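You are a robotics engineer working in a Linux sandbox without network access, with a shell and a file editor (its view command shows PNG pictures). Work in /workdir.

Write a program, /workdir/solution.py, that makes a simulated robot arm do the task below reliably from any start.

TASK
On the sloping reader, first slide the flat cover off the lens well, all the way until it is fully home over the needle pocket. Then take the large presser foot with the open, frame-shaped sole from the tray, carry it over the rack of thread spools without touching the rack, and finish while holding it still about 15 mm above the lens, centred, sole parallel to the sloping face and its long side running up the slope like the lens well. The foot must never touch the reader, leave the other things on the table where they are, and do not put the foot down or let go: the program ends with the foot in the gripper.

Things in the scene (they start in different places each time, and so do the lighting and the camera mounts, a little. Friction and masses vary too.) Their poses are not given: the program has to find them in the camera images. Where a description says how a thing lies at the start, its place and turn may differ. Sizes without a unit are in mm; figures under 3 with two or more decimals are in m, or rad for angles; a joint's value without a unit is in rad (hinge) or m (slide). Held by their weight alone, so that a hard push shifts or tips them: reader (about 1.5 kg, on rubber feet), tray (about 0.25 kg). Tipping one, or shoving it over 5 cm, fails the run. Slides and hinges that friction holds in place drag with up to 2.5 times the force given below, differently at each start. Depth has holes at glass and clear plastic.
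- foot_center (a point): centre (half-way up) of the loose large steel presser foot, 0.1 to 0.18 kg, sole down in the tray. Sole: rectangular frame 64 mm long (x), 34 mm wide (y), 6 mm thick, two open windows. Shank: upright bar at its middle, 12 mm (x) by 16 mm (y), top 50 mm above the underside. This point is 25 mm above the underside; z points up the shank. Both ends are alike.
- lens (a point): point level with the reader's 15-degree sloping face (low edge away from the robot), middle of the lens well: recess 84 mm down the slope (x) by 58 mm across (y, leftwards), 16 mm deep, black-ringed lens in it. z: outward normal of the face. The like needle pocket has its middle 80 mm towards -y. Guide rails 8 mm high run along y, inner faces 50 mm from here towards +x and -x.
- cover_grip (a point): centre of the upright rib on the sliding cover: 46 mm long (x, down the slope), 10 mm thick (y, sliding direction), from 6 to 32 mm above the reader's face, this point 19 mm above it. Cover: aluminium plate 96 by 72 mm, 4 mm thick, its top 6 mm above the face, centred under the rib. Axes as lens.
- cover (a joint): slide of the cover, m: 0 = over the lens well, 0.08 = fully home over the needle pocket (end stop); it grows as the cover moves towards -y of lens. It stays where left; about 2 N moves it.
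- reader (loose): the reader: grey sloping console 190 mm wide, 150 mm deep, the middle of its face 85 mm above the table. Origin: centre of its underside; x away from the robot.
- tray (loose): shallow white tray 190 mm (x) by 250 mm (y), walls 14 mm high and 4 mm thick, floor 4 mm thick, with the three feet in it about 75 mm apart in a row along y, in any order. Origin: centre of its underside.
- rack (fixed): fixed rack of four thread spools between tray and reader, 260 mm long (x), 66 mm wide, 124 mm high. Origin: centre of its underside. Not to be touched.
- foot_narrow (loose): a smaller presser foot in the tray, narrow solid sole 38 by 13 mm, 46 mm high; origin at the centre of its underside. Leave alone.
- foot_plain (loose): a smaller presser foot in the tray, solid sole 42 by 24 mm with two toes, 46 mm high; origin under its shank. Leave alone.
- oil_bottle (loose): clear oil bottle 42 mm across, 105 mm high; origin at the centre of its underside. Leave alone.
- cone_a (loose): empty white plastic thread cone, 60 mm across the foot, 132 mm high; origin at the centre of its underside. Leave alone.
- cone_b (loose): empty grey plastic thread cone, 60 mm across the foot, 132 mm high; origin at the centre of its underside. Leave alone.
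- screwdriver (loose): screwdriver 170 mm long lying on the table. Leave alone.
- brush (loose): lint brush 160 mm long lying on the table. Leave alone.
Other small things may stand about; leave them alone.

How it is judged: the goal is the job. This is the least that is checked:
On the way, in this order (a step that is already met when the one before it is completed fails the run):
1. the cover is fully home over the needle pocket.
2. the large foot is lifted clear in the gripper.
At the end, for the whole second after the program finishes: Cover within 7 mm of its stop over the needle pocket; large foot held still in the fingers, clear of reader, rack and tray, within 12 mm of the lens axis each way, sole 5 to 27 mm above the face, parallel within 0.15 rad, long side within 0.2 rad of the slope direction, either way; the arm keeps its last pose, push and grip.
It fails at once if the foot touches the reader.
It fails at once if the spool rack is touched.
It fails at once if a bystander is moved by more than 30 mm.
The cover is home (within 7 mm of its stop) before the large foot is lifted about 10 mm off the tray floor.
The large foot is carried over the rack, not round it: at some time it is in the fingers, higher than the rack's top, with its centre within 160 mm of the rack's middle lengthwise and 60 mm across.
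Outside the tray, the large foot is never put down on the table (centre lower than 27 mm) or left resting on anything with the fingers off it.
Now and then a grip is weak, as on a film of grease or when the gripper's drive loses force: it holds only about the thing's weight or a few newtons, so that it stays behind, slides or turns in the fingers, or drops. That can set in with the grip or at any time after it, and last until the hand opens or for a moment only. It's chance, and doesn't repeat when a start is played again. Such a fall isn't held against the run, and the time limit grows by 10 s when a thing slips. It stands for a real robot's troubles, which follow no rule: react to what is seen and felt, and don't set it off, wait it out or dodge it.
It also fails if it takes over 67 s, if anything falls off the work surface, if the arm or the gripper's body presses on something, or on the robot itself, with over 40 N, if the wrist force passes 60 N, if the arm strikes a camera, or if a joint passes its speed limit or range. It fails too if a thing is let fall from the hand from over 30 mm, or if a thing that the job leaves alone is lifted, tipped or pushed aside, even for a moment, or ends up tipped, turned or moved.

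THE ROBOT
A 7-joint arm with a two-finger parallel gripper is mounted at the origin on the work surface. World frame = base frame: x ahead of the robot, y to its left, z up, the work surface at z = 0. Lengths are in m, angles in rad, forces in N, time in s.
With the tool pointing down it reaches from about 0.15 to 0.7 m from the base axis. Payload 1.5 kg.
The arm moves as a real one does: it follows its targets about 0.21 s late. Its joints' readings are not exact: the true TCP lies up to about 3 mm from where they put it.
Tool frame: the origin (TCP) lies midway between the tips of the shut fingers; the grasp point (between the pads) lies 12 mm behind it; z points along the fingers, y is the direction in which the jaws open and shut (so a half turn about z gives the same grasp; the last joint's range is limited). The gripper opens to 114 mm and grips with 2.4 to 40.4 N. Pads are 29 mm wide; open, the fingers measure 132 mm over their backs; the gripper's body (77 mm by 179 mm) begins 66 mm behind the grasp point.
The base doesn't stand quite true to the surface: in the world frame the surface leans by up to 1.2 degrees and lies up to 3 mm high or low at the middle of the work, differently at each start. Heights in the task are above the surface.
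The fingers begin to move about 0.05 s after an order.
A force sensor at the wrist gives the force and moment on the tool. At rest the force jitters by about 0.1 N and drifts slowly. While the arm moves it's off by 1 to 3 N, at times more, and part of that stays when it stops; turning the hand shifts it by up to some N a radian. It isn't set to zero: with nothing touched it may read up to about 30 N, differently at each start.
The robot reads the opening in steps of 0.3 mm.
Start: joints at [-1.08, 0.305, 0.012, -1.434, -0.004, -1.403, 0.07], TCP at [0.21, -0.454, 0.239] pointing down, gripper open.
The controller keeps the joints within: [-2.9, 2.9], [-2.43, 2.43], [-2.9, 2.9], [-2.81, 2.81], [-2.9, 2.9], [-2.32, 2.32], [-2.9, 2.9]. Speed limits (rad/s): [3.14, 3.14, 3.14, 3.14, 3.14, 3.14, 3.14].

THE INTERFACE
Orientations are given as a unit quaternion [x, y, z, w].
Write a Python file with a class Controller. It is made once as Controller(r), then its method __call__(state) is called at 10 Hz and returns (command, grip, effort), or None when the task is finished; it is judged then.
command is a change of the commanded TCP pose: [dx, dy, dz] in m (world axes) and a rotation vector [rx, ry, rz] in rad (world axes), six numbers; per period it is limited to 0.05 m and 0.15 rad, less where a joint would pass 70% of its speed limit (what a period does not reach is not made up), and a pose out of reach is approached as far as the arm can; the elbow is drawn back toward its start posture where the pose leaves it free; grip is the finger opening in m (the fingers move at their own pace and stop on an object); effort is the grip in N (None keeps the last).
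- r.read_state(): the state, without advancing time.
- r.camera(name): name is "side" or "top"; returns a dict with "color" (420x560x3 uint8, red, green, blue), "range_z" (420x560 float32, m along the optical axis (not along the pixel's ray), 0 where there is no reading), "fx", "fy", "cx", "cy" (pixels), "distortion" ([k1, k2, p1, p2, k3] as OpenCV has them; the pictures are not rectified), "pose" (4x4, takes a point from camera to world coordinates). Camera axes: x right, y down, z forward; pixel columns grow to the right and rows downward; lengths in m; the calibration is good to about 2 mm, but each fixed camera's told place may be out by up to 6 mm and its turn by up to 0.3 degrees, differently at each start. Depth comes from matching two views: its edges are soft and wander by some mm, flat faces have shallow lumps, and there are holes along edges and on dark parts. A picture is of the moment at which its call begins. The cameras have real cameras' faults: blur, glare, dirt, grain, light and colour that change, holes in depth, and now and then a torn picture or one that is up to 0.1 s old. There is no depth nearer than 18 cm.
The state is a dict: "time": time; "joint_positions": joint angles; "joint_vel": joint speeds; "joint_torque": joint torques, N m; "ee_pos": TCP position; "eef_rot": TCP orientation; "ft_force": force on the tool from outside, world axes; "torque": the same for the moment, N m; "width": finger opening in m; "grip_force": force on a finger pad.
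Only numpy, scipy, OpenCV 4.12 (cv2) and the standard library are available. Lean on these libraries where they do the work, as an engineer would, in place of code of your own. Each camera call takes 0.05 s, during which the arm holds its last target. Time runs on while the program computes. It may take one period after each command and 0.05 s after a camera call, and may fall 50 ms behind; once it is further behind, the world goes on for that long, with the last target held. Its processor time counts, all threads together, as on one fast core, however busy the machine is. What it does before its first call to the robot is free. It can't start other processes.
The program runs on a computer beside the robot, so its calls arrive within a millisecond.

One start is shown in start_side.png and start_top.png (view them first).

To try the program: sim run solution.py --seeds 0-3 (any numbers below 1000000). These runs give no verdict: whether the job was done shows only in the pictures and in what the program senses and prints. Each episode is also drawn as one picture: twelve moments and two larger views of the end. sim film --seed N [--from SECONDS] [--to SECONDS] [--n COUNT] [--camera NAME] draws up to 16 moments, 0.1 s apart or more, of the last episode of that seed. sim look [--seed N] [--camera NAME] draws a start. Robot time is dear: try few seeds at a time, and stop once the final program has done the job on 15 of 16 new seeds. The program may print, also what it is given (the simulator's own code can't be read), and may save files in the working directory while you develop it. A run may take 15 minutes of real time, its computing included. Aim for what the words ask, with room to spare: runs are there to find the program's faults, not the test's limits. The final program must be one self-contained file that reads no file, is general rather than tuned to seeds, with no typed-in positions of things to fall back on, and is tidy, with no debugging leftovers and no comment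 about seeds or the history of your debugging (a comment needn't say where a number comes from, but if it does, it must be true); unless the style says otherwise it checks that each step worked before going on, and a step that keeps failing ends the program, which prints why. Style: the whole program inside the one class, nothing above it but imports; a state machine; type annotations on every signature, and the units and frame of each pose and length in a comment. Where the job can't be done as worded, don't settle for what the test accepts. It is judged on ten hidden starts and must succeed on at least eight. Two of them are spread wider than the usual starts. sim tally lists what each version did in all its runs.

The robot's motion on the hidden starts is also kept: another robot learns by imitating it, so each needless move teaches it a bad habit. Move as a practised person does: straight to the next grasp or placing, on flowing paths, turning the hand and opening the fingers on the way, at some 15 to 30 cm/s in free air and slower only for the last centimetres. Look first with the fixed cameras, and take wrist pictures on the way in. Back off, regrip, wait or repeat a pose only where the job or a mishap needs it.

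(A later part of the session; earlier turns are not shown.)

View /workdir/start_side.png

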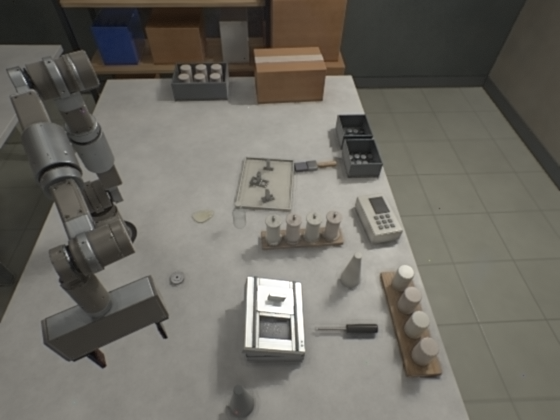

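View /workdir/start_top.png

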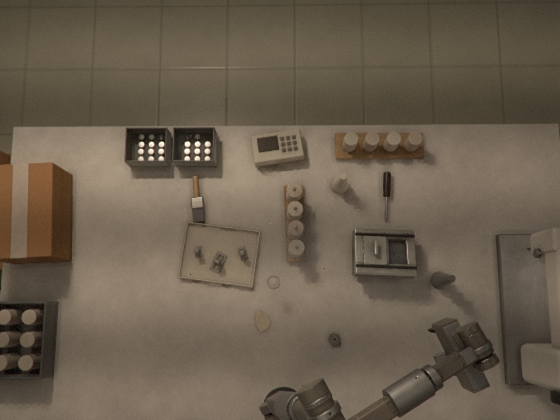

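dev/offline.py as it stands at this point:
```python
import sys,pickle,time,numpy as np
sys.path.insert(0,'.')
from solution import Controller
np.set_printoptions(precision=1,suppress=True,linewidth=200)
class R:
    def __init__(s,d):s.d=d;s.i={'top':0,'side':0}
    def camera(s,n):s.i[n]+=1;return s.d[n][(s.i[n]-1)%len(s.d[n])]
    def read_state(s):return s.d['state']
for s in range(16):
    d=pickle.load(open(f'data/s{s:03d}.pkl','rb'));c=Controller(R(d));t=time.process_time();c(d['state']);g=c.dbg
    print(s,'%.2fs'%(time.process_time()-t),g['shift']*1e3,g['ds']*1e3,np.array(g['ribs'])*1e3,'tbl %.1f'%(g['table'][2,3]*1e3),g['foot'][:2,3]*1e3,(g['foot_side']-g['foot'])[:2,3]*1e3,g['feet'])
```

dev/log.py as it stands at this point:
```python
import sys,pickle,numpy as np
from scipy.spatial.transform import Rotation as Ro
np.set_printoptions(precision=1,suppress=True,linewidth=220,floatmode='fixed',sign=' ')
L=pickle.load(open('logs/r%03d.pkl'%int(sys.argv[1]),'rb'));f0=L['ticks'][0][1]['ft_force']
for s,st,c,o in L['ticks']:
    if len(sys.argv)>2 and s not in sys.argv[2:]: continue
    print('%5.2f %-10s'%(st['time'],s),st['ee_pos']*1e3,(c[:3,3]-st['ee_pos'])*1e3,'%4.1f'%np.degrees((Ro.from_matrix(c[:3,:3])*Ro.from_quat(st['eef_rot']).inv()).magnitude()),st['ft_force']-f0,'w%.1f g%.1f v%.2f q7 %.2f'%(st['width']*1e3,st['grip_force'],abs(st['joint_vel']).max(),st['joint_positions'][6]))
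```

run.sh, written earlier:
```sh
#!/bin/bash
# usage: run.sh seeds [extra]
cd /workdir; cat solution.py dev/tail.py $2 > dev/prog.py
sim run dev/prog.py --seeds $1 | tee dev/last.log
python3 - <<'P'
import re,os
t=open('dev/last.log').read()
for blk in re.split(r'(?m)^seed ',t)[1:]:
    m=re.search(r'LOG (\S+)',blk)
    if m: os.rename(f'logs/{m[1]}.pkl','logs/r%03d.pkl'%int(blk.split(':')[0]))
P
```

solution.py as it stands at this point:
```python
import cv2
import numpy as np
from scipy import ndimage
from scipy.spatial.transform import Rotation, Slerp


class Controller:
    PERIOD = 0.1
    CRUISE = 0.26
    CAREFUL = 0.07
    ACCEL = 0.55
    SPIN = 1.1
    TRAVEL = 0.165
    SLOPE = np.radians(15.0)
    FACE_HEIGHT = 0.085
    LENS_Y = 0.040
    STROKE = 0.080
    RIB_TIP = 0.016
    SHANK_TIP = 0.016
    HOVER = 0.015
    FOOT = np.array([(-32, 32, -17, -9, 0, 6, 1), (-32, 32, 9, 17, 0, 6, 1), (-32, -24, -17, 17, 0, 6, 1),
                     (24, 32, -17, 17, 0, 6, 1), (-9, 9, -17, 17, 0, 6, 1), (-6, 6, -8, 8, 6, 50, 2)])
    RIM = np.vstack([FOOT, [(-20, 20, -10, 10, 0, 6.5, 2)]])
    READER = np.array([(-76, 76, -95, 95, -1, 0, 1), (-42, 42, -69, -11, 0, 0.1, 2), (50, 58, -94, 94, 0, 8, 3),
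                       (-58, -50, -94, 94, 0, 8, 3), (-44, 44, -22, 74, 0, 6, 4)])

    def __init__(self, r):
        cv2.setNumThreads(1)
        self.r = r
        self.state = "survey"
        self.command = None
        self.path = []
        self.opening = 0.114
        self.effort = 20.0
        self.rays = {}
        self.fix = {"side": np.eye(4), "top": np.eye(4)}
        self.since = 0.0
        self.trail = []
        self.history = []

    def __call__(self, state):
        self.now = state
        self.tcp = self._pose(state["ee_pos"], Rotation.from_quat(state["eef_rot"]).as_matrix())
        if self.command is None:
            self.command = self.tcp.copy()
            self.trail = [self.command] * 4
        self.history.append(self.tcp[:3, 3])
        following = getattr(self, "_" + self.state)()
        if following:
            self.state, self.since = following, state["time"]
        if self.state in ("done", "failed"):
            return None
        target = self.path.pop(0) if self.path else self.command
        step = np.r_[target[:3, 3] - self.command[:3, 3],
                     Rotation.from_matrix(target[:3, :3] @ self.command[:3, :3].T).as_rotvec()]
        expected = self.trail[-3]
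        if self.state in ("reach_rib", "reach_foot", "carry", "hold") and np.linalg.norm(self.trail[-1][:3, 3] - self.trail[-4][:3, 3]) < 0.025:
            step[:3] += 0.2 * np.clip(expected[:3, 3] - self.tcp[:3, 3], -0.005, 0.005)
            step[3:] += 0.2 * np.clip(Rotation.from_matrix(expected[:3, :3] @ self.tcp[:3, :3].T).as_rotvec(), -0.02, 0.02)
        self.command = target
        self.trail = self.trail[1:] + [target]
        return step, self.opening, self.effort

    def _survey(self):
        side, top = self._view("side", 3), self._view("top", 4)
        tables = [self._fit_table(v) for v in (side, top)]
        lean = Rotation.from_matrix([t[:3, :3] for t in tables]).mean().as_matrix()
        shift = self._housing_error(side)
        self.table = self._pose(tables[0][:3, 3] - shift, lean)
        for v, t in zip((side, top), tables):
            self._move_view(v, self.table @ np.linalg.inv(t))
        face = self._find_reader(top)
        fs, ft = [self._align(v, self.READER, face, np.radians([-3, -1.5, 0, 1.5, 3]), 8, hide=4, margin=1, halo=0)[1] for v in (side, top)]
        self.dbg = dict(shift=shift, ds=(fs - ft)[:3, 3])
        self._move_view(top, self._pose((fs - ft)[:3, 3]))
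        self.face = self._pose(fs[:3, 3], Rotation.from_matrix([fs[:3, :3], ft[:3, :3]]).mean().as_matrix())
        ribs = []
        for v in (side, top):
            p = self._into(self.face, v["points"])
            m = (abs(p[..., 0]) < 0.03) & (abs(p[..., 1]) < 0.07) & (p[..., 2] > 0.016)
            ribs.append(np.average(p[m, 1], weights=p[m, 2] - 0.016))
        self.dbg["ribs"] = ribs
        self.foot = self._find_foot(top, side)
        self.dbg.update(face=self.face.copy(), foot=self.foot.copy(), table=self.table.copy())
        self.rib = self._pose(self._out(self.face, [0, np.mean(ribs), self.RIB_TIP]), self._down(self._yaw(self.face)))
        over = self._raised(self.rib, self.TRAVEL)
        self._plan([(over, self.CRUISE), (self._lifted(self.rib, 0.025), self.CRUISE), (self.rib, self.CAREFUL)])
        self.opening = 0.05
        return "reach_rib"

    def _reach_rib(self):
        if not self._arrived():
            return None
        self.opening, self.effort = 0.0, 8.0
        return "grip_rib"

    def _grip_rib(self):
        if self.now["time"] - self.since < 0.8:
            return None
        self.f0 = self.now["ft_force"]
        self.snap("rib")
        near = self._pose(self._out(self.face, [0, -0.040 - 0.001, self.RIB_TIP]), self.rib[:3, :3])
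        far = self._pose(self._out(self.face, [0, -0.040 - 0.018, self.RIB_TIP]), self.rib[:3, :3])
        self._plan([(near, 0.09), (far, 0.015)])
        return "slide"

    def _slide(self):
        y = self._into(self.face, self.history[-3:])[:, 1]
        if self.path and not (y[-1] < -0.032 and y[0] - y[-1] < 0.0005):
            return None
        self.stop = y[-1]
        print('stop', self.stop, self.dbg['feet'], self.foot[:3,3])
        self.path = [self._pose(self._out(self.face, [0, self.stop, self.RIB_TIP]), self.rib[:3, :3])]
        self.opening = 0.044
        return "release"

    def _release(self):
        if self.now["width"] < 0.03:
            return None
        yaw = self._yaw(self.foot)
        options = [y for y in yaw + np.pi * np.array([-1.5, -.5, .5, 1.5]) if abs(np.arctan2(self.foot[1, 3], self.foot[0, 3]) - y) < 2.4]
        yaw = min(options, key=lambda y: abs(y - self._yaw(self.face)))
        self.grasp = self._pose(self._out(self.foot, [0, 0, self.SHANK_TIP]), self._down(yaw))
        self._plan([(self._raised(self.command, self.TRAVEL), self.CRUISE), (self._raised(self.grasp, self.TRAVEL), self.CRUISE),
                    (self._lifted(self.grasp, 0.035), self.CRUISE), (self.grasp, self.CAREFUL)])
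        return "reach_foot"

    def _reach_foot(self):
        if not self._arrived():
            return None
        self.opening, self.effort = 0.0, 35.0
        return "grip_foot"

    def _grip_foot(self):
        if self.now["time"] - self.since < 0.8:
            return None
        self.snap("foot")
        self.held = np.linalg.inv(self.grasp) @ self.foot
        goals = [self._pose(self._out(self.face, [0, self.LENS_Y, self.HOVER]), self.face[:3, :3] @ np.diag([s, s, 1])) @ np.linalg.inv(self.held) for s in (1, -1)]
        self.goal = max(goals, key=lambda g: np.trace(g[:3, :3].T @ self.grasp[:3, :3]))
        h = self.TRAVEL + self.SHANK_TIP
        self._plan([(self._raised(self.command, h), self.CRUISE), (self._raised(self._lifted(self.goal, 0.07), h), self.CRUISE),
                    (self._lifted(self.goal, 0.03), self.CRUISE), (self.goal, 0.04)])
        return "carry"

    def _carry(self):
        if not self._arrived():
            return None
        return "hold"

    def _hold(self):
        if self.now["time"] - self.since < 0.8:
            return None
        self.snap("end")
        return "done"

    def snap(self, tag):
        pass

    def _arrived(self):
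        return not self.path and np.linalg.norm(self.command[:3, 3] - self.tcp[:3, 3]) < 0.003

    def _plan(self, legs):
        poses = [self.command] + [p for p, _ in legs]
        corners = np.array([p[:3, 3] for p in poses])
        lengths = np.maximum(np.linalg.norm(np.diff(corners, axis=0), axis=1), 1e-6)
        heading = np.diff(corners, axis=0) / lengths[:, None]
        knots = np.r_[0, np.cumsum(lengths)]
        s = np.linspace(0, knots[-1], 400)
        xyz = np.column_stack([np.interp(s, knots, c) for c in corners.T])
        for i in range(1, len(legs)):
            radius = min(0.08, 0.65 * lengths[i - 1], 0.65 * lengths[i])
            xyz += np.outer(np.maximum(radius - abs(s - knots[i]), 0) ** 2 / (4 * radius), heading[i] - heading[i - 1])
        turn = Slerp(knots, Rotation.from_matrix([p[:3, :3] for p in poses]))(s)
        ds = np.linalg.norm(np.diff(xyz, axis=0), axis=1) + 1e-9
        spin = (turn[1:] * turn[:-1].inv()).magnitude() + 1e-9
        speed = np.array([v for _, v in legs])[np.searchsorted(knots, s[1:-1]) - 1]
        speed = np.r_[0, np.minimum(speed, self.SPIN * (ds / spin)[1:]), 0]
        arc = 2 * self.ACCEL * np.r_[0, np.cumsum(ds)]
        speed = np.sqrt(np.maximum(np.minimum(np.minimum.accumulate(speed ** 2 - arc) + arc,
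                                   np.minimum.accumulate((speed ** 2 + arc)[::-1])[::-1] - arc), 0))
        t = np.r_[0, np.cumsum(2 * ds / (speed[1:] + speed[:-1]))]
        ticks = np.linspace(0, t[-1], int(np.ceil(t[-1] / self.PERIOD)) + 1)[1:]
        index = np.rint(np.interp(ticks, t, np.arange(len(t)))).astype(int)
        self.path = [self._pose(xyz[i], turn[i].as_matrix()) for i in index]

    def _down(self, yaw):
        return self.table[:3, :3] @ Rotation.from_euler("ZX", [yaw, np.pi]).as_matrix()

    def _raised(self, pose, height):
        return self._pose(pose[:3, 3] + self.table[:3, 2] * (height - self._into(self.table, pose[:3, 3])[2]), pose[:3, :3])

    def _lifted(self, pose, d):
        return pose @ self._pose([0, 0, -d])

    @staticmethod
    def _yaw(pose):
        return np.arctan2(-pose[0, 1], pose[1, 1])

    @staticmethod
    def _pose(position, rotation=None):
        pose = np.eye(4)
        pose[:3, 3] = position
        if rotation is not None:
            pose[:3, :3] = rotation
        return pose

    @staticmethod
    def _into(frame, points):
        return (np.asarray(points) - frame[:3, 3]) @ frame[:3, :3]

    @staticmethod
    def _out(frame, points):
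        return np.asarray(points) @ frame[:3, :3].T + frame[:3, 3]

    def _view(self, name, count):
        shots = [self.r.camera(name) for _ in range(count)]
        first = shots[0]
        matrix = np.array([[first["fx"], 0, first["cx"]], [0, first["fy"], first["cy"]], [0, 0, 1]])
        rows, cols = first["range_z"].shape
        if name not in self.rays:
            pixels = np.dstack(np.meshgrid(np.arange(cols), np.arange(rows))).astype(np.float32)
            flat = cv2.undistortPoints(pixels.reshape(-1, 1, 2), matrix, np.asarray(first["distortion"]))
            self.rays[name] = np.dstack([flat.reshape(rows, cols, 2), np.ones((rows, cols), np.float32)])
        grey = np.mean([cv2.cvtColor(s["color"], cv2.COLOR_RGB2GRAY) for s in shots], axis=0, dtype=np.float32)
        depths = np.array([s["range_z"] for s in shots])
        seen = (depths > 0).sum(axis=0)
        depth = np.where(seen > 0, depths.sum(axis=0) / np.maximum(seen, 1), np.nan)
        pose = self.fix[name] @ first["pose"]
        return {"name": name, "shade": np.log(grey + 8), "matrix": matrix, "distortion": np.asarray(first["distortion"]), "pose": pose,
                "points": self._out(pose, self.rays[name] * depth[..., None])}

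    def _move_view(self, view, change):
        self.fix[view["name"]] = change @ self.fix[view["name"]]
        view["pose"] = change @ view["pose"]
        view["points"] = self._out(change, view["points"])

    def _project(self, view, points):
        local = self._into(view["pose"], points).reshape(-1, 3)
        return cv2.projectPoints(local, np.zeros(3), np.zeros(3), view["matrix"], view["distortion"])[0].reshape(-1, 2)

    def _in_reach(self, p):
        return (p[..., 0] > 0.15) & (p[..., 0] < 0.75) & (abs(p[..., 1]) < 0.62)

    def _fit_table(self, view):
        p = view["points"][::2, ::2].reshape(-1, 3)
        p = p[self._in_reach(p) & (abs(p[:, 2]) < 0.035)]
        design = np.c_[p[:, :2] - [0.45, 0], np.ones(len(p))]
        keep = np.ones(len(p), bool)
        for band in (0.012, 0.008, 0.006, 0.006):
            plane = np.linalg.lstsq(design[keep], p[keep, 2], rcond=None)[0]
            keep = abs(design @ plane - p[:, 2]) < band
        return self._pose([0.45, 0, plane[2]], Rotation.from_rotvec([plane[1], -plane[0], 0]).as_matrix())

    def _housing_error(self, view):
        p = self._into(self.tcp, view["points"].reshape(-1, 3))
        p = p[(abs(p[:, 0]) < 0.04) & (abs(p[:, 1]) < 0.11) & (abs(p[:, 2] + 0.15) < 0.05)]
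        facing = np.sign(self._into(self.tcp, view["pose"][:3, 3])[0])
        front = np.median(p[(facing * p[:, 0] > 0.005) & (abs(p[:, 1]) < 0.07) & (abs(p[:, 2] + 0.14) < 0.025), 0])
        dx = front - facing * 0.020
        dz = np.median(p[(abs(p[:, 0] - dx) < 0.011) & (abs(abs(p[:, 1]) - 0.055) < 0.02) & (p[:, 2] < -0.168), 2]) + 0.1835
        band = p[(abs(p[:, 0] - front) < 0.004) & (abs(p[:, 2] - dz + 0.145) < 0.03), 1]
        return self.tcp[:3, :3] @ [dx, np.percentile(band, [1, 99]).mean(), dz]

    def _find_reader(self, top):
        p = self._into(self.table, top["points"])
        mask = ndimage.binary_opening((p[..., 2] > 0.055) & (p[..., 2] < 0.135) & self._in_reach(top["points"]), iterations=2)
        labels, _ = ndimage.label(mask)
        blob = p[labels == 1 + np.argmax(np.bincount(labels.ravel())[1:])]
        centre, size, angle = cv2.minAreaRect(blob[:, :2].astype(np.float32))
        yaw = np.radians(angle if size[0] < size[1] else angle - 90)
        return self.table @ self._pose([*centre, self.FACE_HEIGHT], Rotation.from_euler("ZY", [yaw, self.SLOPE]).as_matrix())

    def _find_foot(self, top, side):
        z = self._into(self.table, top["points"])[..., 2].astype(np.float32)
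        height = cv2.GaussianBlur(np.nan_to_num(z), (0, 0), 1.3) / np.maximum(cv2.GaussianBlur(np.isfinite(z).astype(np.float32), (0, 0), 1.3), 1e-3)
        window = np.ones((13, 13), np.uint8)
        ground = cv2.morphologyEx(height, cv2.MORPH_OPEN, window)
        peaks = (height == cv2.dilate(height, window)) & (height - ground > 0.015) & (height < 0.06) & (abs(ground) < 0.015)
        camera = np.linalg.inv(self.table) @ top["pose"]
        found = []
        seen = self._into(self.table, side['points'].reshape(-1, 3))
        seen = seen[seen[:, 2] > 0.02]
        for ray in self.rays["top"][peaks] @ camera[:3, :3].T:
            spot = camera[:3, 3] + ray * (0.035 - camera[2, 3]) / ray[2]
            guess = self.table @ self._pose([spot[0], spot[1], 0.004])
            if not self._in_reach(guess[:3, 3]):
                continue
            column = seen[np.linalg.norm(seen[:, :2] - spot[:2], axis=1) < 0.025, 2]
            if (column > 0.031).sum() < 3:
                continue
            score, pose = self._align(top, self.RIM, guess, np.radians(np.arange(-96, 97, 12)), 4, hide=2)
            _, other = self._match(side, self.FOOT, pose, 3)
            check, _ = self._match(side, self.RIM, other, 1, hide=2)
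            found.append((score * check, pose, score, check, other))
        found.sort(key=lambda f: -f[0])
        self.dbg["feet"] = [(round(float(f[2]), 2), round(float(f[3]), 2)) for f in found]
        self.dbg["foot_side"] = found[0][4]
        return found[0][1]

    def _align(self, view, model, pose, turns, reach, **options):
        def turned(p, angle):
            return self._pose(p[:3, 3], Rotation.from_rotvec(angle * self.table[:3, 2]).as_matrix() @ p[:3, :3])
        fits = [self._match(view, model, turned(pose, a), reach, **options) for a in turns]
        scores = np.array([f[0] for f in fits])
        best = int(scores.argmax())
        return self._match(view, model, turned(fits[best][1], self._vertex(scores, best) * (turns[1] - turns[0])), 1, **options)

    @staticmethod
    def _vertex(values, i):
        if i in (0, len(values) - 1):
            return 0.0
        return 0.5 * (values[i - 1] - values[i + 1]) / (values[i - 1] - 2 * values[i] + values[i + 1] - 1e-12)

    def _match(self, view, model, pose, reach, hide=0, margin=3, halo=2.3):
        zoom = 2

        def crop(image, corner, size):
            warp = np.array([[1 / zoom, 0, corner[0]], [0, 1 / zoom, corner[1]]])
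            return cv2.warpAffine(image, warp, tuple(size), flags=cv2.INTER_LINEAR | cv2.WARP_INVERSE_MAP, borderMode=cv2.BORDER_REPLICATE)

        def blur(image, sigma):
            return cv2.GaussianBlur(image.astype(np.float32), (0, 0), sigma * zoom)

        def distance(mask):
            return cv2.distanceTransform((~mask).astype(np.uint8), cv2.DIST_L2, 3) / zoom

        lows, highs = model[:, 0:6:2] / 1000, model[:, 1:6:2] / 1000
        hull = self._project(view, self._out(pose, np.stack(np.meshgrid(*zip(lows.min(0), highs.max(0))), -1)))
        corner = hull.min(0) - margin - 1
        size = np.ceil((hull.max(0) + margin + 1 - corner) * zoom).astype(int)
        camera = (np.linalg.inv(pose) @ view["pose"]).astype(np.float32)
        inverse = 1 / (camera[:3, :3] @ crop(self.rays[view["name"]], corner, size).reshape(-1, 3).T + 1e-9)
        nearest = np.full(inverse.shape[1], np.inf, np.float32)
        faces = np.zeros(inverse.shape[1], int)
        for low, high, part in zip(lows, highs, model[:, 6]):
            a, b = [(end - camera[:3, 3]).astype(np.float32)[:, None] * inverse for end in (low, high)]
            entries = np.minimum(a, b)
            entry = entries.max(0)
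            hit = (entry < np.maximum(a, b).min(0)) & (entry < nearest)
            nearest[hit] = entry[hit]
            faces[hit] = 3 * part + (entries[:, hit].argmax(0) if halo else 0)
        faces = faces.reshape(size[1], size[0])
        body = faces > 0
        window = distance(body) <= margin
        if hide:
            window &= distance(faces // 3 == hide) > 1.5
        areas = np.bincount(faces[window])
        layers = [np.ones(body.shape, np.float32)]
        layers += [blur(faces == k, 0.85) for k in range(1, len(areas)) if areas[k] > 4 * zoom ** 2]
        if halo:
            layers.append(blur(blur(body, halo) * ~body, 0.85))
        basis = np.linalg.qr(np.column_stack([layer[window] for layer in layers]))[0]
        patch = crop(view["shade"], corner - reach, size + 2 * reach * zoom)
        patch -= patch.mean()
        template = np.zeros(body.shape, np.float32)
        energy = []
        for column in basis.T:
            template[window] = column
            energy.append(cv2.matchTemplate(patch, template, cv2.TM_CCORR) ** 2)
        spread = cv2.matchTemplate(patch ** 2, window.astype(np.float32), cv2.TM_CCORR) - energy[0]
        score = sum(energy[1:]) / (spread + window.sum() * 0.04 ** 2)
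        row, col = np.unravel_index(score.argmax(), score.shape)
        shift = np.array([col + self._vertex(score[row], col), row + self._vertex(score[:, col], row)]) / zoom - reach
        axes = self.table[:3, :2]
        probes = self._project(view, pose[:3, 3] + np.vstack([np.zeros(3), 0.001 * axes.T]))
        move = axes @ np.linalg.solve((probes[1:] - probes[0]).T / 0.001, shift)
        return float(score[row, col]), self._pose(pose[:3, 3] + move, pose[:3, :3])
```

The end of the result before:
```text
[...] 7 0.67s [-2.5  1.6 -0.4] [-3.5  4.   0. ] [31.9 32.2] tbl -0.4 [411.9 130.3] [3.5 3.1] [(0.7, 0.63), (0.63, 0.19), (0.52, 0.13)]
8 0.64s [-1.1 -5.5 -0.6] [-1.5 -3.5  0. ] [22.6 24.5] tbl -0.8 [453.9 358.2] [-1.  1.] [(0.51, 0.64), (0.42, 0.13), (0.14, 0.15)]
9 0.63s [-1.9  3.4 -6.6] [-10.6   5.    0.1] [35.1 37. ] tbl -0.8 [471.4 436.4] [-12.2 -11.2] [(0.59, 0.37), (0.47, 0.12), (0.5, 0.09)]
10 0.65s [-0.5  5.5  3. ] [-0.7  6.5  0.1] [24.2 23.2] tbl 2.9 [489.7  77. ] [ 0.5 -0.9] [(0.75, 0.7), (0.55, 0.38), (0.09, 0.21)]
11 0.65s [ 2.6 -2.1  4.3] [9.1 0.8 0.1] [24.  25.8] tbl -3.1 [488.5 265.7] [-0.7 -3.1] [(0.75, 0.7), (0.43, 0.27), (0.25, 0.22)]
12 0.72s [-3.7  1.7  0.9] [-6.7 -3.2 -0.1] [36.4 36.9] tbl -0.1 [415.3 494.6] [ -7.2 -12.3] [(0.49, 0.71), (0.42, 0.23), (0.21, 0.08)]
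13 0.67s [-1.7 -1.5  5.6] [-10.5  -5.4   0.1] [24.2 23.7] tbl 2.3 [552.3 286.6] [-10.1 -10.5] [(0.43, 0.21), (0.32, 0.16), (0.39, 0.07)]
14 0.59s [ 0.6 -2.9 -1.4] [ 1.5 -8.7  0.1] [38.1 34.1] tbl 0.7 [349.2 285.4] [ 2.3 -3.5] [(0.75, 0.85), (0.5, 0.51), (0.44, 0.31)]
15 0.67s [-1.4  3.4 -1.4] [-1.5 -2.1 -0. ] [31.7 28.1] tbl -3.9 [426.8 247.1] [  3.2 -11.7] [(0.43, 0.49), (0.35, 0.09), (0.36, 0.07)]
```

```bash
cd /workdir; python3 - <<'E'
s=open('solution.py').read()
a=s.index("            score, pose = self._align(top, self.RIM");b=s.index("        found.sort")
s=s[:a]+"""            _, pose = self._align(top, self.FOOT, guess, np.radians(np.arange(-96, 97, 12)), 4, hide=2)
            _, other = self._match(side, self.FOOT, pose, 3)
            score, check = [np.sqrt(self._match(v, self.RIM, p, 1, hide=2)[0] * self._outline(v, p)) for v, p in ((top, pose), (side, other))]
            found.append((score * check, pose, score, check, other))
"""+s[b:]
s=s.replace("""[(round(float(f[2]), 2), round(float(f[3]), 2)) for f in found]""","[round(float(f[0]), 3) for f in found]")
s=s.replace("    def _align(","""    def _outline(self, view, pose):
        sides = [((x, -13), (x, 13)) for x in (-32, 32)] + [((10 * x, y), (30 * x, y)) for x in (-1, 1) for y in (-17, 17)]
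        contrast = []
        for ends in sides:
            a, b = self._project(view, self._out(pose, np.c_[ends, [4, 4]] / 1000))
            normal = np.array([a[1] - b[1], b[0] - a[0]]) / np.linalg.norm(b - a)
            grid = np.linspace(a, b, 6) + np.arange(-2, 2.1, 0.5)[:, None, None] * normal
            strip = cv2.remap(view["shade"], grid.astype(np.float32), None, cv2.INTER_LINEAR).mean(axis=1)
            contrast.append(abs(strip[2:] - strip[:-2]).max())
        return float(np.exp(np.log(contrast).mean()))

    def _align(""")
open('solution.py','w').write(s)
E
OMP_NUM_THREADS=1 python3 dev/offline.py
```

```text
0 0.79s [-0.6 -1.1  0.7] [-5.9 -2.8 -0. ] [25.1 23.3] tbl 3.2 [411.7 456. ] [-4.  -6.7] [0.065, 0.018, 0.012]
1 0.80s [ 3.8 -0.9 -0.9] [  4.6 -13.4  -0.1] [27.1 25.1] tbl 2.0 [426.6 137.1] [ 1.3 -3.7] [0.121, 0.026, 0.009]
2 0.79s [ 4.8  4.5 -3.8] [-1.   7.1  0.1] [25.6 28.5] tbl 0.1 [427.5 406.2] [-0.3 -4.4] [0.073, 0.008, 0.006]
3 0.74s [ 1.6  1.9 -1.4] [2.6 5.4 0.1] [35.  36.3] tbl -5.8 [488.8 209. ] [ 2.1 -1.2] [0.116, 0.025, 0.01]
4 0.72s [-1.7 -1.6 -1.1] [ 3.2 -0.6 -0. ] [25.8 21.8] tbl 4.7 [508.  316.6] [-4.4  0.8] [0.157, 0.015, 0.011]
5 0.71s [-0.9 -2.2  2.6] [ 0.7 -2.6 -0.1] [41.3 37.6] tbl 1.4 [383.4 326.1] [-2.6 -4.6] [0.072, 0.008, 0.003]
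6 0.73s [2.9 4.5 0.9] [ 3.2  6.5 -0. ] [20.6 14.1] tbl 4.4 [427.2 231.3] [ 0.8 -0.1] [0.138, 0.016, 0.016]
7 0.67s [-2.5  1.6 -0.4] [-3.5  4.   0. ] [31.9 32.2] tbl -0.4 [412.1 130.4] [3.2 3.1] [0.109, 0.039, 0.013]
8 0.67s [-1.1 -5.5 -0.6] [-1.5 -3.5  0. ] [22.6 24.5] tbl -0.8 [453.2 357.9] [-0.3 -0.5] [0.07, 0.015, 0.003]
9 0.69s [-1.9  3.4 -6.6] [-10.6   5.    0.1] [35.1 37. ] tbl -0.8 [458.5 433.2] [ -5.9 -10.6] [0.049, 0.013, 0.013]
10 0.68s [-0.5  5.5  3. ] [-0.7  6.5  0.1] [24.2 23.2] tbl 2.9 [489.9  77.2] [ 0.5 -1.4] [0.133, 0.034, 0.016]
11 0.67s [ 2.6 -2.1  4.3] [9.1 0.8 0.1] [24.  25.8] tbl -3.1 [488.7 266.2] [-1.1 -3.6] [0.109, 0.017, 0.003]
12 0.69s [-3.7  1.7  0.9] [-6.7 -3.2 -0.1] [36.4 36.9] tbl -0.1 [413.4 483.4] [-5.8  0.3] [0.094, 0.007, 0.004]
13 0.69s [-1.7 -1.5  5.6] [-10.5  -5.4   0.1] [24.2 23.7] tbl 2.3 [538.1 285.2] [-1.  -4.3] [0.056, 0.004, 0.004]
14 0.78s [ 0.6 -2.9 -1.4] [ 1.5 -8.7  0.1] [38.1 34.1] tbl 0.7 [349.  285.7] [ 3.1 -5.1] [0.172, 0.052, 0.017]
15 0.76s [-1.4  3.4 -1.4] [-1.5 -2.1 -0. ] [31.7 28.1] tbl -3.9 [427.4 241.9] [ 3.2 -6.6] [0.044, 0.014, 0.006]
```

```bash
cd /workdir; dev/run.sh 0-2 dev/x_film.py; python3 dev/log.py 1
```

```text
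seed 0: ran (18.82 s, 0.33 s of it while the program computed)
  peaks (forces smoothed over 0.04 s; joint_speed as a share of its limit): {'wrist_N': 8.96, 'joint_speed': 0.25}
  printed:
    stop -0.04146680860795558 [0.066, 0.013, 0.009] [0.41174728 0.45577154 0.01403736]
    LOG 9596_137596 done 17.4
seed 1: ran (17.7 s, 0.3 s of it while the program computed)
  peaks (forces smoothed over 0.04 s; joint_speed as a share of its limit): {'wrist_N': 10.51, 'joint_speed': 0.42}
  printed:
    stop -0.05366707458456487 [0.122, 0.026, 0.009] [0.42703611 0.13689386 0.0069241 ]
    LOG 9598_291004634 done 16.2
seed 2: ran (19.2 s, 0.3 s of it while the program computed)
  peaks (forces smoothed over 0.04 s; joint_speed as a share of its limit): {'wrist_N': 10.94, 'joint_speed': 0.2}
  printed:
    stop -0.056143518089243116 [0.074, 0.008, 0.006] [0.42722516 0.40524039 0.01013875]
    LOG 9599_918266267 done 17.8
seed 0 drawn, picture: /workdir/pics/film_22_0.png
seed 1 drawn, picture: /workdir/pics/film_22_1.png
seed 2 drawn, picture: /workdir/pics/film_22_2.png
3 run
 0.00 reach_rib  [ 211.5 -454.2  236.0] [ 2.2  0.9 -0.7]  0.5 [ 0.0  0.0  0.0] w114.2 g0.0 v0.03 q7 0.07
 0.75 reach_rib  [ 211.5 -454.2  236.0] [10.1  4.0 -3.1]  2.2 [ 0.0  0.3 -0.3] w111.9 g0.0 v0.01 q7 0.07
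 0.85 reach_rib  [ 211.5 -454.2  236.0] [22.3  8.8 -6.8]  4.9 [-0.2 -0.0  0.0] w102.0 g0.0 v0.03 q7 0.07
 0.95 reach_rib  [ 214.1 -453.4  236.1] [ 36.4  14.6 -11.8]  7.8 [-0.3  0.0 -0.0] w90.8 g0.0 v0.08 q7 0.06
 1.05 reach_rib  [ 222.2 -450.9  235.4] [ 50.7  20.8 -17.8] 11.0 [-0.9 -0.3  0.9] w79.6 g0.0 v0.14 q7 0.05
 1.15 reach_rib  [ 234.7 -445.5  232.8] [ 61.3  24.6 -22.2] 13.4 [-1.0 -0.3 -0.8] w68.4 g0.0 v0.20 q7 0.03
 1.25 reach_rib  [ 250.7 -437.8  228.0] [ 68.4  26.0 -24.4] 14.8 [-0.2  0.9  0.3] w56.9 g0.0 v0.26 q7 0.01
 1.35 reach_rib  [ 271.5 -430.2  221.3] [ 70.7  27.5 -24.6] 15.4 [ 0.3  0.6  0.6] w51.0 g0.0 v0.30 q7 -0.02
 1.45 reach_rib  [ 295.0 -420.7  214.2] [ 70.9  27.3 -24.7] 15.6 [ 2.1  1.8 -0.2] w50.0 g0.0 v0.34 q7 -0.05
 1.55 reach_rib  [ 318.6 -411.5  206.1] [ 70.4  27.3 -23.6] 15.6 [ 1.0  1.8  0.4] w50.0 g0.0 v0.34 q7 -0.08
 1.65 reach_rib  [ 339.8 -401.1  198.1] [ 72.3  25.9 -22.5] 15.6 [ 0.3  3.1 -0.5] w50.0 g0.0 v0.36 q7 -0.12
 1.75 reach_rib  [ 362.8 -391.4  191.0] [ 70.3  24.6 -25.6] 15.9 [ 0.9  2.4 -0.6] w50.0 g0.0 v0.37 q7 -0.15
 1.85 reach_rib  [ 386.5 -382.8  184.0] [ 54.3  19.1 -35.5] 11.8 [ 2.0  2.8  2.3] w50.0 g0.0 v0.39 q7 -0.19
 1.95 reach_rib  [ 409.2 -374.0  175.7] [ 31.8  10.6 -41.3]  6.7 [ 3.0  3.3 -0.2] w50.0 g0.0 v0.38 q7 -0.23
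 2.05 reach_rib  [ 427.8 -364.6  164.0] [ 13.1   1.2 -38.4]  2.7 [ 2.6  4.2  0.2] w50.0 g0.0 v0.22 q7 -0.26
 2.15 reach_rib  [ 437.1 -363.8  152.5] [  3.6   0.3 -34.2]  1.1 [ 2.2  3.2  0.1] w50.0 g0.0 v0.25 q7 -0.27
 2.25 reach_rib  [ 440.0 -362.5  140.5] [  0.6  -0.9 -28.7]  0.5 [ 2.9  3.6 -0.6] w50.0 g0.0 v0.23 q7 -0.28
 2.35 reach_rib  [ 439.7 -363.2  130.6] [  0.8  -0.2 -26.0]  0.4 [ 1.8  3.3  0.2] w50.0 g0.0 v0.20 q7 -0.28
 2.45 reach_rib  [ 438.4 -364.5  122.5] [  2.0   1.1 -20.3]  0.4 [ 1.6  2.7  0.2] w50.0 g0.0 v0.18 q7 -0.29
 2.55 reach_rib  [ 436.5 -366.4  114.7] [  3.9   3.0 -12.5]  0.6 [ 1.4  2.9 -0.4] w50.0 g0.0 v0.14 q7 -0.29
 2.65 reach_rib  [ 435.7 -366.7  108.6] [ 4.7  3.4 -6.4]  0.6 [ 1.4  2.8  0.2] w50.0 g0.0 v0.10 q7 -0.29
 2.75 reach_rib  [ 438.2 -364.2  104.9] [ 2.2  0.9 -2.7]  0.3 [ 1.5  2.7  0.4] w50.0 g0.0 v0.06 q7 -0.29
 2.85 grip_rib   [ 441.4 -361.2  103.0] [-1.0 -2.2 -0.8]  0.2 [ 2.2  3.0 -0.0] w50.0 g0.0 v0.10 q7 -0.29
 2.95 grip_rib   [ 442.6 -359.3  101.6] [-2.2 -4.0  0.6]  0.4 [ 1.4  2.9 -0.1] w47.7 g0.0 v0.06 q7 -0.30
 3.05 grip_rib   [ 442.5 -358.9  100.7] [-2.1 -4.5  1.5]  0.5 [ 1.8  2.8 -0.2] w37.8 g0.0 v0.06 q7 -0.30
 3.15 grip_rib   [ 441.1 -359.8  100.1] [-0.7 -3.6  2.1]  0.3 [ 1.9  3.1  0.2] w26.6 g0.0 v0.06 q7 -0.30
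 3.25 grip_rib   [ 439.3 -361.3   99.7] [ 1.1 -2.0  2.5]  0.2 [ 1.3  2.5  1.1] w15.5 g2.5 v0.26 q7 -0.31
 3.35 grip_rib   [ 439.9 -358.8   99.7] [ 0.5 -4.5  2.5]  0.6 [ 0.4  2.0 -0.8] w9.9 g8.0 v0.13 q7 -0.30
 3.45 grip_rib   [ 439.9 -358.8   99.7] [ 0.5 -4.5  2.5]  0.5 [ 1.5  5.1 -1.0] w9.9 g8.0 v0.09 q7 -0.31
 3.55 grip_rib   [ 439.9 -358.9   99.8] [ 0.5 -4.5  2.5]  0.5 [ 1.1  5.6 -1.1] w9.9 g8.0 v0.05 q7 -0.31
 3.65 grip_rib   [ 439.9 -358.9   99.8] [ 0.5 -4.5  2.5]  0.5 [ 0.3  5.9 -1.5] w9.9 g8.0 v0.04 q7 -0.31
 3.75 slide      [ 439.9 -358.9   99.8] [-0.1 -6.9  2.5]  0.5 [-0.1  6.7 -1.6] w9.9 g8.0 v0.04 q7 -0.31
 4.00 slide      [ 440.0 -358.9   99.8] [ -2.0 -14.2   2.5]  0.5 [-1.0  8.1 -1.6] w9.9 g8.0 v0.02 q7 -0.32
 4.10 slide      [ 439.8 -359.5   99.8] [ -4.0 -21.8   2.5]  0.6 [-1.8  8.6 -1.4] w9.9 g8.0 v0.03 q7 -0.32
 4.20 slide      [ 440.4 -362.4   99.8] [ -6.7 -27.3   2.5]  0.4 [-0.7  8.0 -1.6] w9.9 g8.0 v0.09 q7 -0.32
 4.30 slide      [ 440.8 -367.7   99.8] [ -9.2 -30.5   2.5]  0.3 [ 1.1  8.1 -2.2] w9.9 g8.0 v0.12 q7 -0.33
 4.40 slide      [ 439.4 -374.7   99.8] [ -9.9 -31.8   2.5]  0.4 [ 0.5  8.3 -1.3] w9.9 g8.0 v0.14 q7 -0.34
 4.50 slide      [ 437.3 -382.8   99.8] [ -9.9 -32.2   2.5]  0.3 [ 0.5  8.5 -1.3] w9.9 g8.0 v0.14 q7 -0.36
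 4.60 slide      [ 435.1 -391.1   99.9] [ -9.8 -32.0   2.5]  0.3 [ 0.9  7.9 -1.3] w9.9 g8.0 v0.15 q7 -0.37
 4.70 slide      [ 432.9 -399.6   99.9] [ -8.7 -28.0   2.5]  0.3 [ 0.7  7.5 -2.1] w9.9 g8.0 v0.16 q7 -0.38
 4.80 slide      [ 430.7 -407.9  100.0] [ -6.9 -21.0   2.4]  0.3 [ 0.3  8.0 -1.2] w9.9 g8.0 v0.15 q7 -0.40
 4.90 slide      [ 428.9 -415.1  100.0] [ -5.3 -15.3   2.4]  0.3 [ 0.2  7.8 -1.6] w9.9 g8.0 v0.11 q7 -0.41
 5.00 slide      [ 427.5 -420.2  100.0] [ -4.4 -11.6   2.4]  0.2 [ 0.3  7.3 -2.0] w9.9 g8.0 v0.08 q7 -0.42
 5.10 slide      [ 426.6 -423.7  100.1] [-3.8 -9.5  2.4]  0.2 [ 1.1  7.9 -3.4] w9.9 g8.0 v0.06 q7 -0.43
 5.20 slide      [ 426.0 -426.2  100.1] [-3.5 -8.4  2.3]  0.2 [ 1.4  7.6 -4.0] w9.9 g8.0 v0.04 q7 -0.43
 5.30 slide      [ 425.4 -428.3  100.1] [-3.3 -7.8  2.3]  0.2 [ 1.8  7.2 -4.8] w9.9 g8.0 v0.04 q7 -0.44
 5.40 slide      [ 425.1 -429.8  100.2] [-3.3 -7.5  2.3]  0.2 [ 2.2  7.5 -5.7] w9.9 g8.0 v0.05 q7 -0.44
 5.50 slide      [ 424.6 -432.4  100.2] [-3.2 -6.3  2.3]  0.3 [ 2.7  5.8 -7.1] w9.9 g8.0 v0.05 q7 -0.44
 5.60 slide      [ 423.3 -434.9  100.3] [-2.3 -5.1  2.2]  0.3 [ 2.6  5.2 -8.3] w9.9 g8.0 v0.03 q7 -0.45
 5.70 slide      [ 422.4 -436.3  100.3] [-1.7 -5.2  2.2]  0.2 [ 2.5  5.0 -8.8] w9.9 g8.0 v0.03 q7 -0.45
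 5.80 slide      [ 422.0 -437.0  100.3] [-1.6 -5.9  2.2]  0.2 [ 2.5  5.4 -9.0] w9.9 g8.0 v0.03 q7 -0.45
 5.90 slide      [ 421.6 -438.2  100.3] [-1.5 -5.9  2.2]  0.2 [ 2.1  5.5 -9.6] w9.9 g8.0 v0.03 q7 -0.45
 6.00 release    [ 421.0 -439.9  100.3] [ 0.1 -0.0  2.1]  0.2 [  1.7   4.5 -10.1] w9.9 g8.0 v0.03 q7 -0.46
 6.10 release    [ 420.7 -442.0  102.4] [ 0.4  2.1  0.0]  0.2 [ 1.0  5.5 -1.7] w12.5 g1.3 v0.10 q7 -0.46
 6.20 release    [ 421.4 -446.4  103.5] [-0.3  6.5 -1.0]  0.7 [ 1.6  3.7  0.7] w22.4 g0.0 v0.11 q7 -0.46
 6.30 reach_foot [ 418.6 -446.9  103.5] [ 2.6  7.0  0.9]  0.6 [ 1.2  2.4 -0.1] w33.2 g0.0 v0.10 q7 -0.46
 6.40 reach_foot [ 421.7 -444.7  102.8] [-0.4  4.7  9.5]  0.6 [ 1.8  3.6  0.3] w42.1 g0.0 v0.08 q7 -0.46
 6.50 reach_foot [ 422.2 -441.6  102.4] [-0.6  1.7 23.7]  0.2 [ 1.7  2.8 -0.7] w43.8 g0.0 v0.10 q7 -0.46
 6.60 reach_foot [ 421.8 -438.6  104.5] [  0.2   1.7  40.2]  0.1 [ 2.1  2.6 -0.8] w44.1 g0.0 v0.17 q7 -0.46
 6.70 reach_foot [ 419.7 -435.2  111.8] [  2.9  14.0  50.6]  2.5 [ 0.6  1.9 -0.4] w44.1 g0.0 v0.28 q7 -0.46
 6.80 reach_foot [ 421.1 -435.1  125.8] [  1.9  38.9  41.2]  6.8 [ 0.6  3.2 -1.5] w44.1 g0.0 v0.17 q7 -0.46
 6.90 reach_foot [ 422.9 -427.9  142.2] [  0.4  57.3  24.9] 10.1 [ 1.4  2.3 -0.7] w44.1 g0.0 v0.30 q7 -0.44
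 7.00 reach_foot [ 426.2 -414.1  157.0] [-2.5 69.1 10.2] 11.9 [ 1.2  1.8  0.7] w44.1 g0.0 v0.70 q7 -0.38
 7.10 reach_foot [ 427.2 -392.2  164.0] [-3.1 72.8  3.2] 12.5 [ 0.9  3.1  0.6] w44.1 g0.0 v0.87 q7 -0.30
 7.20 reach_foot [ 428.3 -367.8  166.8] [-3.9 74.1  0.4] 12.8 [ 0.6  2.9 -0.6] w44.1 g0.0 v0.95 q7 -0.21
 7.30 reach_foot [ 428.9 -342.6  168.0] [-4.2 72.5 -0.7] 12.6 [ 1.3  0.7 -0.6] w44.1 g0.0 v1.02 q7 -0.11
 7.40 reach_foot [ 429.5 -317.0  168.5] [-4.4 72.6 -1.2] 12.5 [ 1.1  1.0  0.1] w44.1 g0.0 v1.06 q7 -0.01
 7.50 reach_foot [ 429.9 -292.0  168.7] [-4.5 73.2 -1.4] 12.4 [ 1.4  0.8  1.0] w44.1 g0.0 v1.08 q7 0.10
 7.60 reach_foot [ 430.1 -267.1  168.8] [-4.4 73.9 -1.4] 12.4 [ 0.9  1.2 -0.3] w44.1 g0.0 v1.08 q7 0.21
 7.70 reach_foot [ 430.5 -241.7  168.9] [-4.4 74.0 -1.5] 12.5 [ 0.6  0.3  0.4] w44.1 g0.0 v1.12 q7 0.32
 7.80 reach_foot [ 430.9 -216.1  169.0] [-4.4 74.1 -1.5] 12.5 [-0.1  0.4  1.5] w44.1 g0.0 v1.16 q7 0.43
 7.90 reach_foot [ 431.3 -190.4  169.0] [-4.4 74.0 -1.5] 12.5 [ 0.3  0.6  0.4] w44.1 g0.0 v1.19 q7 0.55
 8.00 reach_foot [ 431.6 -164.7  169.1] [-4.4 73.9 -1.5] 12.5 [-0.2  1.0  0.6] w44.1 g0.0 v1.22 q7 0.67
 8.10 reach_foot [ 431.7 -139.3  169.1] [-4.2 74.1 -1.6] 12.5 [-0.5  0.7  0.5] w44.1 g0.0 v1.24 q7 0.79
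 8.20 reach_foot [ 431.8 -114.2  169.2] [-3.9 74.6 -1.6] 12.4 [ 0.2  1.4 -0.8] w44.1 g0.0 v1.25 q7 0.92
 8.30 reach_foot [432.1 -88.5 169.2] [-3.9 74.5 -1.6] 12.4 [-1.0  1.2  0.9] w44.1 g0.0 v1.27 q7 1.05
 8.40 reach_foot [432.5 -62.5 169.2] [-3.9 74.2 -1.5] 12.3 [ 0.5 -0.5  0.7] w44.1 g0.0 v1.29 q7 1.17
 8.50 reach_foot [432.8 -36.7 169.3] [-3.9 74.0 -1.5] 12.4 [-0.4 -0.3 -0.6] w44.1 g0.0 v1.30 q7 1.30
 8.60 reach_foot [433.1 -10.9 169.3] [-3.9 73.8 -1.5] 12.4 [-1.4  0.8 -0.8] w44.1 g0.0 v1.29 q7 1.43
 8.70 reach_foot [ 433.4   15.0  169.3] [-3.9 73.3 -3.7] 12.7 [-0.6 -0.7 -0.8] w44.1 g0.0 v1.29 q7 1.56
 8.80 reach_foot [ 432.4   40.8  169.2] [ -2.7  71.1 -13.4] 13.9 [-0.5 -1.2 -0.3] w44.1 g0.0 v1.30 q7 1.69
 8.90 reach_foot [ 429.5   66.4  168.7] [ -0.0  62.0 -31.9] 11.9 [-2.4 -1.5 -0.9] w44.1 g0.0 v1.30 q7 1.82
 9.00 reach_foot [ 430.2   91.0  164.4] [ -1.1  44.6 -51.9]  7.7 [-1.9 -1.1  0.0] w44.1 g0.0 v1.28 q7 1.95
 9.10 reach_foot [ 432.4  113.3  155.1] [ -3.7  23.4 -65.2]  4.1 [-2.1 -0.9  0.9] w44.1 g0.0 v0.92 q7 2.06
 9.20 reach_foot [ 434.3  129.7  138.3] [ -5.9   7.0 -66.1]  2.4 [-1.6  0.2  1.2] w44.1 g0.0 v0.49 q7 2.13
 9.30 reach_foot [ 433.4  138.2  117.4] [ -5.3  -1.4 -57.1]  1.6 [-1.5  0.0  0.1] w44.1 g0.0 v0.53 q7 2.17
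 9.40 reach_foot [ 432.7  143.2   97.3] [ -4.7  -6.3 -44.8]  1.3 [-2.5 -0.0 -0.9] w44.1 g0.0 v0.47 q7 2.18
 9.50 reach_foot [ 431.9  144.6   80.7] [ -4.1  -7.8 -34.1]  1.2 [-2.4 -0.5 -0.8] w44.1 g0.0 v0.35 q7 2.19
 9.60 reach_foot [ 430.6  144.6   68.3] [ -2.9  -7.8 -29.6]  1.0 [-2.9 -0.3  0.4] w44.1 g0.0 v0.29 q7 2.19
 9.70 reach_foot [ 430.8  144.1   58.0] [ -3.2  -7.3 -25.2]  0.9 [-1.8 -0.8  0.5] w44.1 g0.0 v0.23 q7 2.19
 9.80 reach_foot [ 430.0  142.8   48.3] [ -2.6  -5.9 -23.5]  0.7 [-2.1 -1.1  1.0] w44.1 g0.0 v0.21 q7 2.19
 9.90 reach_foot [ 429.2  141.6   39.5] [ -1.9  -4.7 -16.6]  0.4 [-2.3 -0.9  0.0] w44.1 g0.0 v0.19 q7 2.19
10.00 reach_foot [ 428.4  140.3   31.1] [-1.1 -3.4 -8.2]  0.2 [-1.7 -0.3 -0.2] w44.1 g0.0 v0.16 q7 2.19
10.10 grip_foot  [ 427.6  139.0   25.0] [-0.3 -2.1 -2.1]  0.1 [-1.7 -0.6 -0.2] w44.1 g0.0 v0.10 q7 2.19
10.20 grip_foot  [ 427.3  138.0   22.0] [ 0.1 -1.1  0.9]  0.1 [-2.0 -0.6  0.3] w41.5 g0.0 v0.04 q7 2.18
10.30 grip_foot  [ 427.2  137.5   20.9] [ 0.2 -0.6  2.0]  0.1 [-1.9 -0.8  0.1] w31.9 g0.0 v0.02 q7 2.18
10.40 grip_foot  [ 427.1  137.3   20.5] [ 0.2 -0.4  2.5]  0.1 [-2.1 -0.5  0.1] w20.7 g0.0 v0.02 q7 2.18
10.50 grip_foot  [ 429.0  137.6   20.3] [-1.6 -0.8  2.6]  0.3 [-1.6 -0.3  1.0] w11.8 g35.0 v0.05 q7 2.18
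10.60 grip_foot  [ 428.8  137.7   20.3] [-1.4 -0.8  2.6]  0.2 [-1.1 -0.5  1.3] w11.8 g35.0 v0.02 q7 2.18
10.70 grip_foot  [ 428.2  137.5   20.3] [-0.8 -0.7  2.6]  0.1 [-1.3 -0.6  2.2] w11.8 g35.0 v0.02 q7 2.18
10.80 grip_foot  [ 427.8  137.5   20.3] [-0.4 -0.6  2.6]  0.1 [-1.2 -0.3  3.0] w11.8 g35.0 v0.02 q7 2.18
10.90 carry      [ 427.5  137.4   20.3] [-0.1 -0.5  6.2]  0.0 [-0.7 -0.2  4.1] w11.8 g35.0 v0.02 q7 2.18
11.15 carry      [ 427.2  137.3   20.3] [ 0.4 -0.4 13.4]  0.0 [-0.6 -0.2  3.3] w11.8 g35.0 v0.04 q7 2.17
11.25 carry      [ 425.8  136.7   20.5] [  2.1   0.1  27.7]  0.5 [-0.8 -0.4  1.6] w11.8 g35.0 v0.10 q7 2.17
11.35 carry      [ 422.1  135.8   22.3] [  6.1   1.0  44.1]  1.0 [-2.1  0.1 -2.8] w11.8 g35.0 v0.25 q7 2.17
11.50 carry      [ 424.9  136.2   36.2] [  3.9   0.6  55.4]  0.6 [-2.5 -0.9 -2.3] w11.8 g35.0 v0.16 q7 2.17
11.60 carry      [ 426.7  136.9   49.2] [ 2.6 -0.7 67.2]  0.4 [-3.2 -0.5 -2.4] w11.8 g35.0 v0.41 q7 2.17
11.70 carry      [ 427.0  136.7   67.0] [ 3.2 -6.1 74.7]  0.4 [-2.8 -0.7 -3.1] w11.8 g35.0 v0.53 q7 2.17
11.85 carry      [ 429.2  136.9   97.7] [  2.5 -20.3  66.2]  0.2 [-2.3 -0.4 -0.9] w11.8 g35.0 v0.46 q7 2.17
11.95 carry      [ 428.5  135.6  116.7] [  5.0 -39.8  60.6]  0.8 [-2.0 -0.3 -1.3] w11.8 g35.0 v0.53 q7 2.17
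12.05 carry      [ 430.0  128.9  137.7] [  5.4 -58.0  45.2]  1.8 [-1.4  0.1 -1.5] w11.8 g35.0 v0.56 q7 2.15
12.20 carry      [ 432.7  108.4  162.9] [  4.7 -63.9  20.7]  2.1 [-2.1 -0.0 -0.3] w11.8 g35.0 v0.39 q7 2.10
12.30 carry      [ 433.7   93.4  171.9] [  5.6 -74.2  11.5]  2.2 [-1.7  0.2 -0.9] w11.8 g35.0 v0.49 q7 2.06
12.40 carry      [ 435.6   71.5  178.1] [  5.7 -79.3   5.3]  2.4 [-1.9 -0.9 -0.6] w11.8 g35.0 v0.55 q7 2.01
12.55 carry      [ 438.6   35.5  182.7] [  4.5 -68.6   0.6]  2.4 [-1.4 -0.8 -0.5] w11.8 g35.0 v0.48 q7 1.93
12.65 carry      [ 440.0   16.1  183.4] [  5.1 -74.5  -0.2]  2.5 [-1.8 -0.5 -1.0] w11.8 g35.0 v0.53 q7 1.88
12.75 carry      [442.0  -4.5 183.6] [  5.0 -80.9  -0.4]  2.6 [-2.6 -1.3 -0.7] w11.8 g35.0 v0.55 q7 1.83
12.90 carry      [444.3 -42.3 183.7] [  4.6 -68.4  -0.6]  2.5 [-0.4 -2.0 -1.6] w11.8 g35.0 v0.47 q7 1.75
13.00 carry      [446.0 -61.0 183.7] [  4.8 -75.0  -0.7]  2.5 [-2.1 -1.9 -1.0] w11.8 g35.0 v0.48 q7 1.71
13.10 carry      [448.5 -81.6 183.6] [  4.2 -81.4  -0.7]  2.7 [-2.3  0.4 -1.5] w11.8 g35.0 v0.48 q7 1.66
13.25 carry      [ 450.2 -118.9  183.5] [  4.4 -69.4  -0.7]  2.5 [-1.1 -0.9 -1.7] w11.8 g35.0 v0.41 q7 1.59
13.35 carry      [ 452.1 -138.3  183.5] [  4.4 -75.3  -0.8]  2.6 [-1.2 -1.0 -2.4] w11.8 g35.0 v0.40 q7 1.55
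13.45 carry      [ 454.6 -159.7  183.6] [  3.7 -79.2  -0.9]  2.7 [-2.1 -1.1 -1.7] w11.8 g35.0 v0.45 q7 1.51
13.60 carry      [ 455.0 -198.5  183.6] [  5.4 -67.4  -1.1]  2.6 [-2.8 -3.4 -2.1] w11.8 g35.0 v0.38 q7 1.46
13.70 carry      [ 457.4 -216.5  183.6] [  4.9 -74.7  -1.2]  2.7 [-2.0 -1.3 -3.0] w11.8 g35.0 v0.48 q7 1.43
13.80 carry      [ 460.9 -236.9  183.6] [  3.2 -79.5  -1.2]  2.7 [-0.9 -0.8 -2.3] w11.8 g35.0 v0.58 q7 1.40
13.95 carry      [ 461.2 -275.0  183.4] [  4.3 -66.4  -3.0]  2.6 [-2.8 -1.2 -2.5] w11.8 g35.0 v0.50 q7 1.35
14.05 carry      [ 463.2 -294.4  183.6] [ -1.1 -58.3 -17.4]  2.3 [-1.4 -1.4 -1.3] w11.8 g35.0 v0.62 q7 1.33
14.15 carry      [ 466.4 -314.7  182.5] [ -8.0 -37.8 -29.5]  1.6 [-0.1 -1.0 -0.8] w11.8 g35.0 v0.57 q7 1.30
14.30 carry      [ 462.3 -343.1  172.8] [ -5.9  -9.0 -26.7]  1.1 [-1.8 -2.8 -1.9] w11.8 g35.0 v0.26 q7 1.28
14.40 carry      [ 460.9 -349.2  164.6] [ -6.0  -2.5 -23.7]  0.8 [-1.6 -0.7 -1.5] w11.8 g35.0 v0.27 q7 1.27
14.50 carry      [ 460.0 -351.1  156.1] [ -6.1  -0.4 -18.6]  0.5 [-2.4  0.1 -2.7] w11.8 g35.0 v0.20 q7 1.26
14.65 carry      [ 457.2 -351.3  145.2] [ -4.3   0.0 -11.2]  0.2 [-1.5 -1.1 -2.0] w11.8 g35.0 v0.14 q7 1.26
14.75 carry      [ 455.8 -351.1  140.7] [ -3.9   0.1 -10.2]  0.1 [-1.4 -0.9 -2.1] w11.8 g35.0 v0.12 q7 1.26
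14.85 carry      [ 454.5 -351.0  136.6] [-3.5  0.2 -9.6]  0.0 [-1.6 -0.7 -1.3] w11.8 g35.0 v0.11 q7 1.26
15.00 carry      [ 452.5 -350.9  131.2] [-3.0  0.5 -9.4]  0.1 [-1.3 -1.2 -1.6] w11.8 g35.0 v0.08 q7 1.26
15.10 carry      [ 451.5 -350.9  128.1] [-3.0  0.8 -9.7]  0.2 [-1.7 -1.3 -1.6] w11.8 g35.0 v0.10 q7 1.26
15.20 carry      [ 450.3 -350.8  124.1] [-2.2  0.7 -7.6]  0.2 [-1.6 -1.2 -2.4] w11.8 g35.0 v0.11 q7 1.26
15.35 hold       [ 448.6 -350.4  118.8] [-0.5  0.3 -2.2]  0.3 [-1.3 -1.0 -1.9] w11.8 g35.0 v0.07 q7 1.26
15.45 hold       [ 448.0 -350.3  116.6] [ 0.0  0.2 -0.1]  0.3 [-1.6 -1.0 -2.1] w11.8 g35.0 v0.05 q7 1.27
15.55 hold       [ 447.9 -350.2  116.4] [ 0.2  0.2  0.2]  0.2 [-1.6 -0.9 -2.0] w11.8 g35.0 v0.03 q7 1.27
15.65 hold       [ 448.0 -350.3  117.1] [ 0.1  0.2 -0.5]  0.0 [-1.7 -0.9 -2.1] w11.8 g35.0 v0.03 q7 1.27
15.75 hold       [ 448.1 -350.3  117.7] [-0.0  0.2 -1.1]  0.1 [-1.7 -0.6 -2.2] w11.8 g35.0 v0.03 q7 1.27
15.85 hold       [ 448.1 -350.3  118.0] [-0.1  0.2 -1.4]  0.1 [-1.6 -0.8 -1.8] w11.8 g35.0 v0.03 q7 1.27
15.95 hold       [ 448.2 -350.2  118.0] [-0.1  0.2 -1.4]  0.1 [-1.7 -0.9 -2.0] w11.8 g35.0 v0.03 q7 1.27
16.05 hold       [ 448.2 -350.2  117.9] [-0.1  0.1 -1.3]  0.1 [-1.7 -0.8 -2.0] w11.8 g35.0 v0.03 q7 1.27
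16.15 hold       [ 448.1 -350.1  117.6] [-0.1  0.1 -1.0]  0.1 [-1.6 -0.8 -1.9] w11.8 g35.0 v0.03 q7 1.27
16.25 done       [ 448.1 -350.1  117.3] [-0.1  0.0 -0.8]  0.1 [-1.7 -0.8 -2.0] w11.8 g35.0 v0.03 q7 1.27
```

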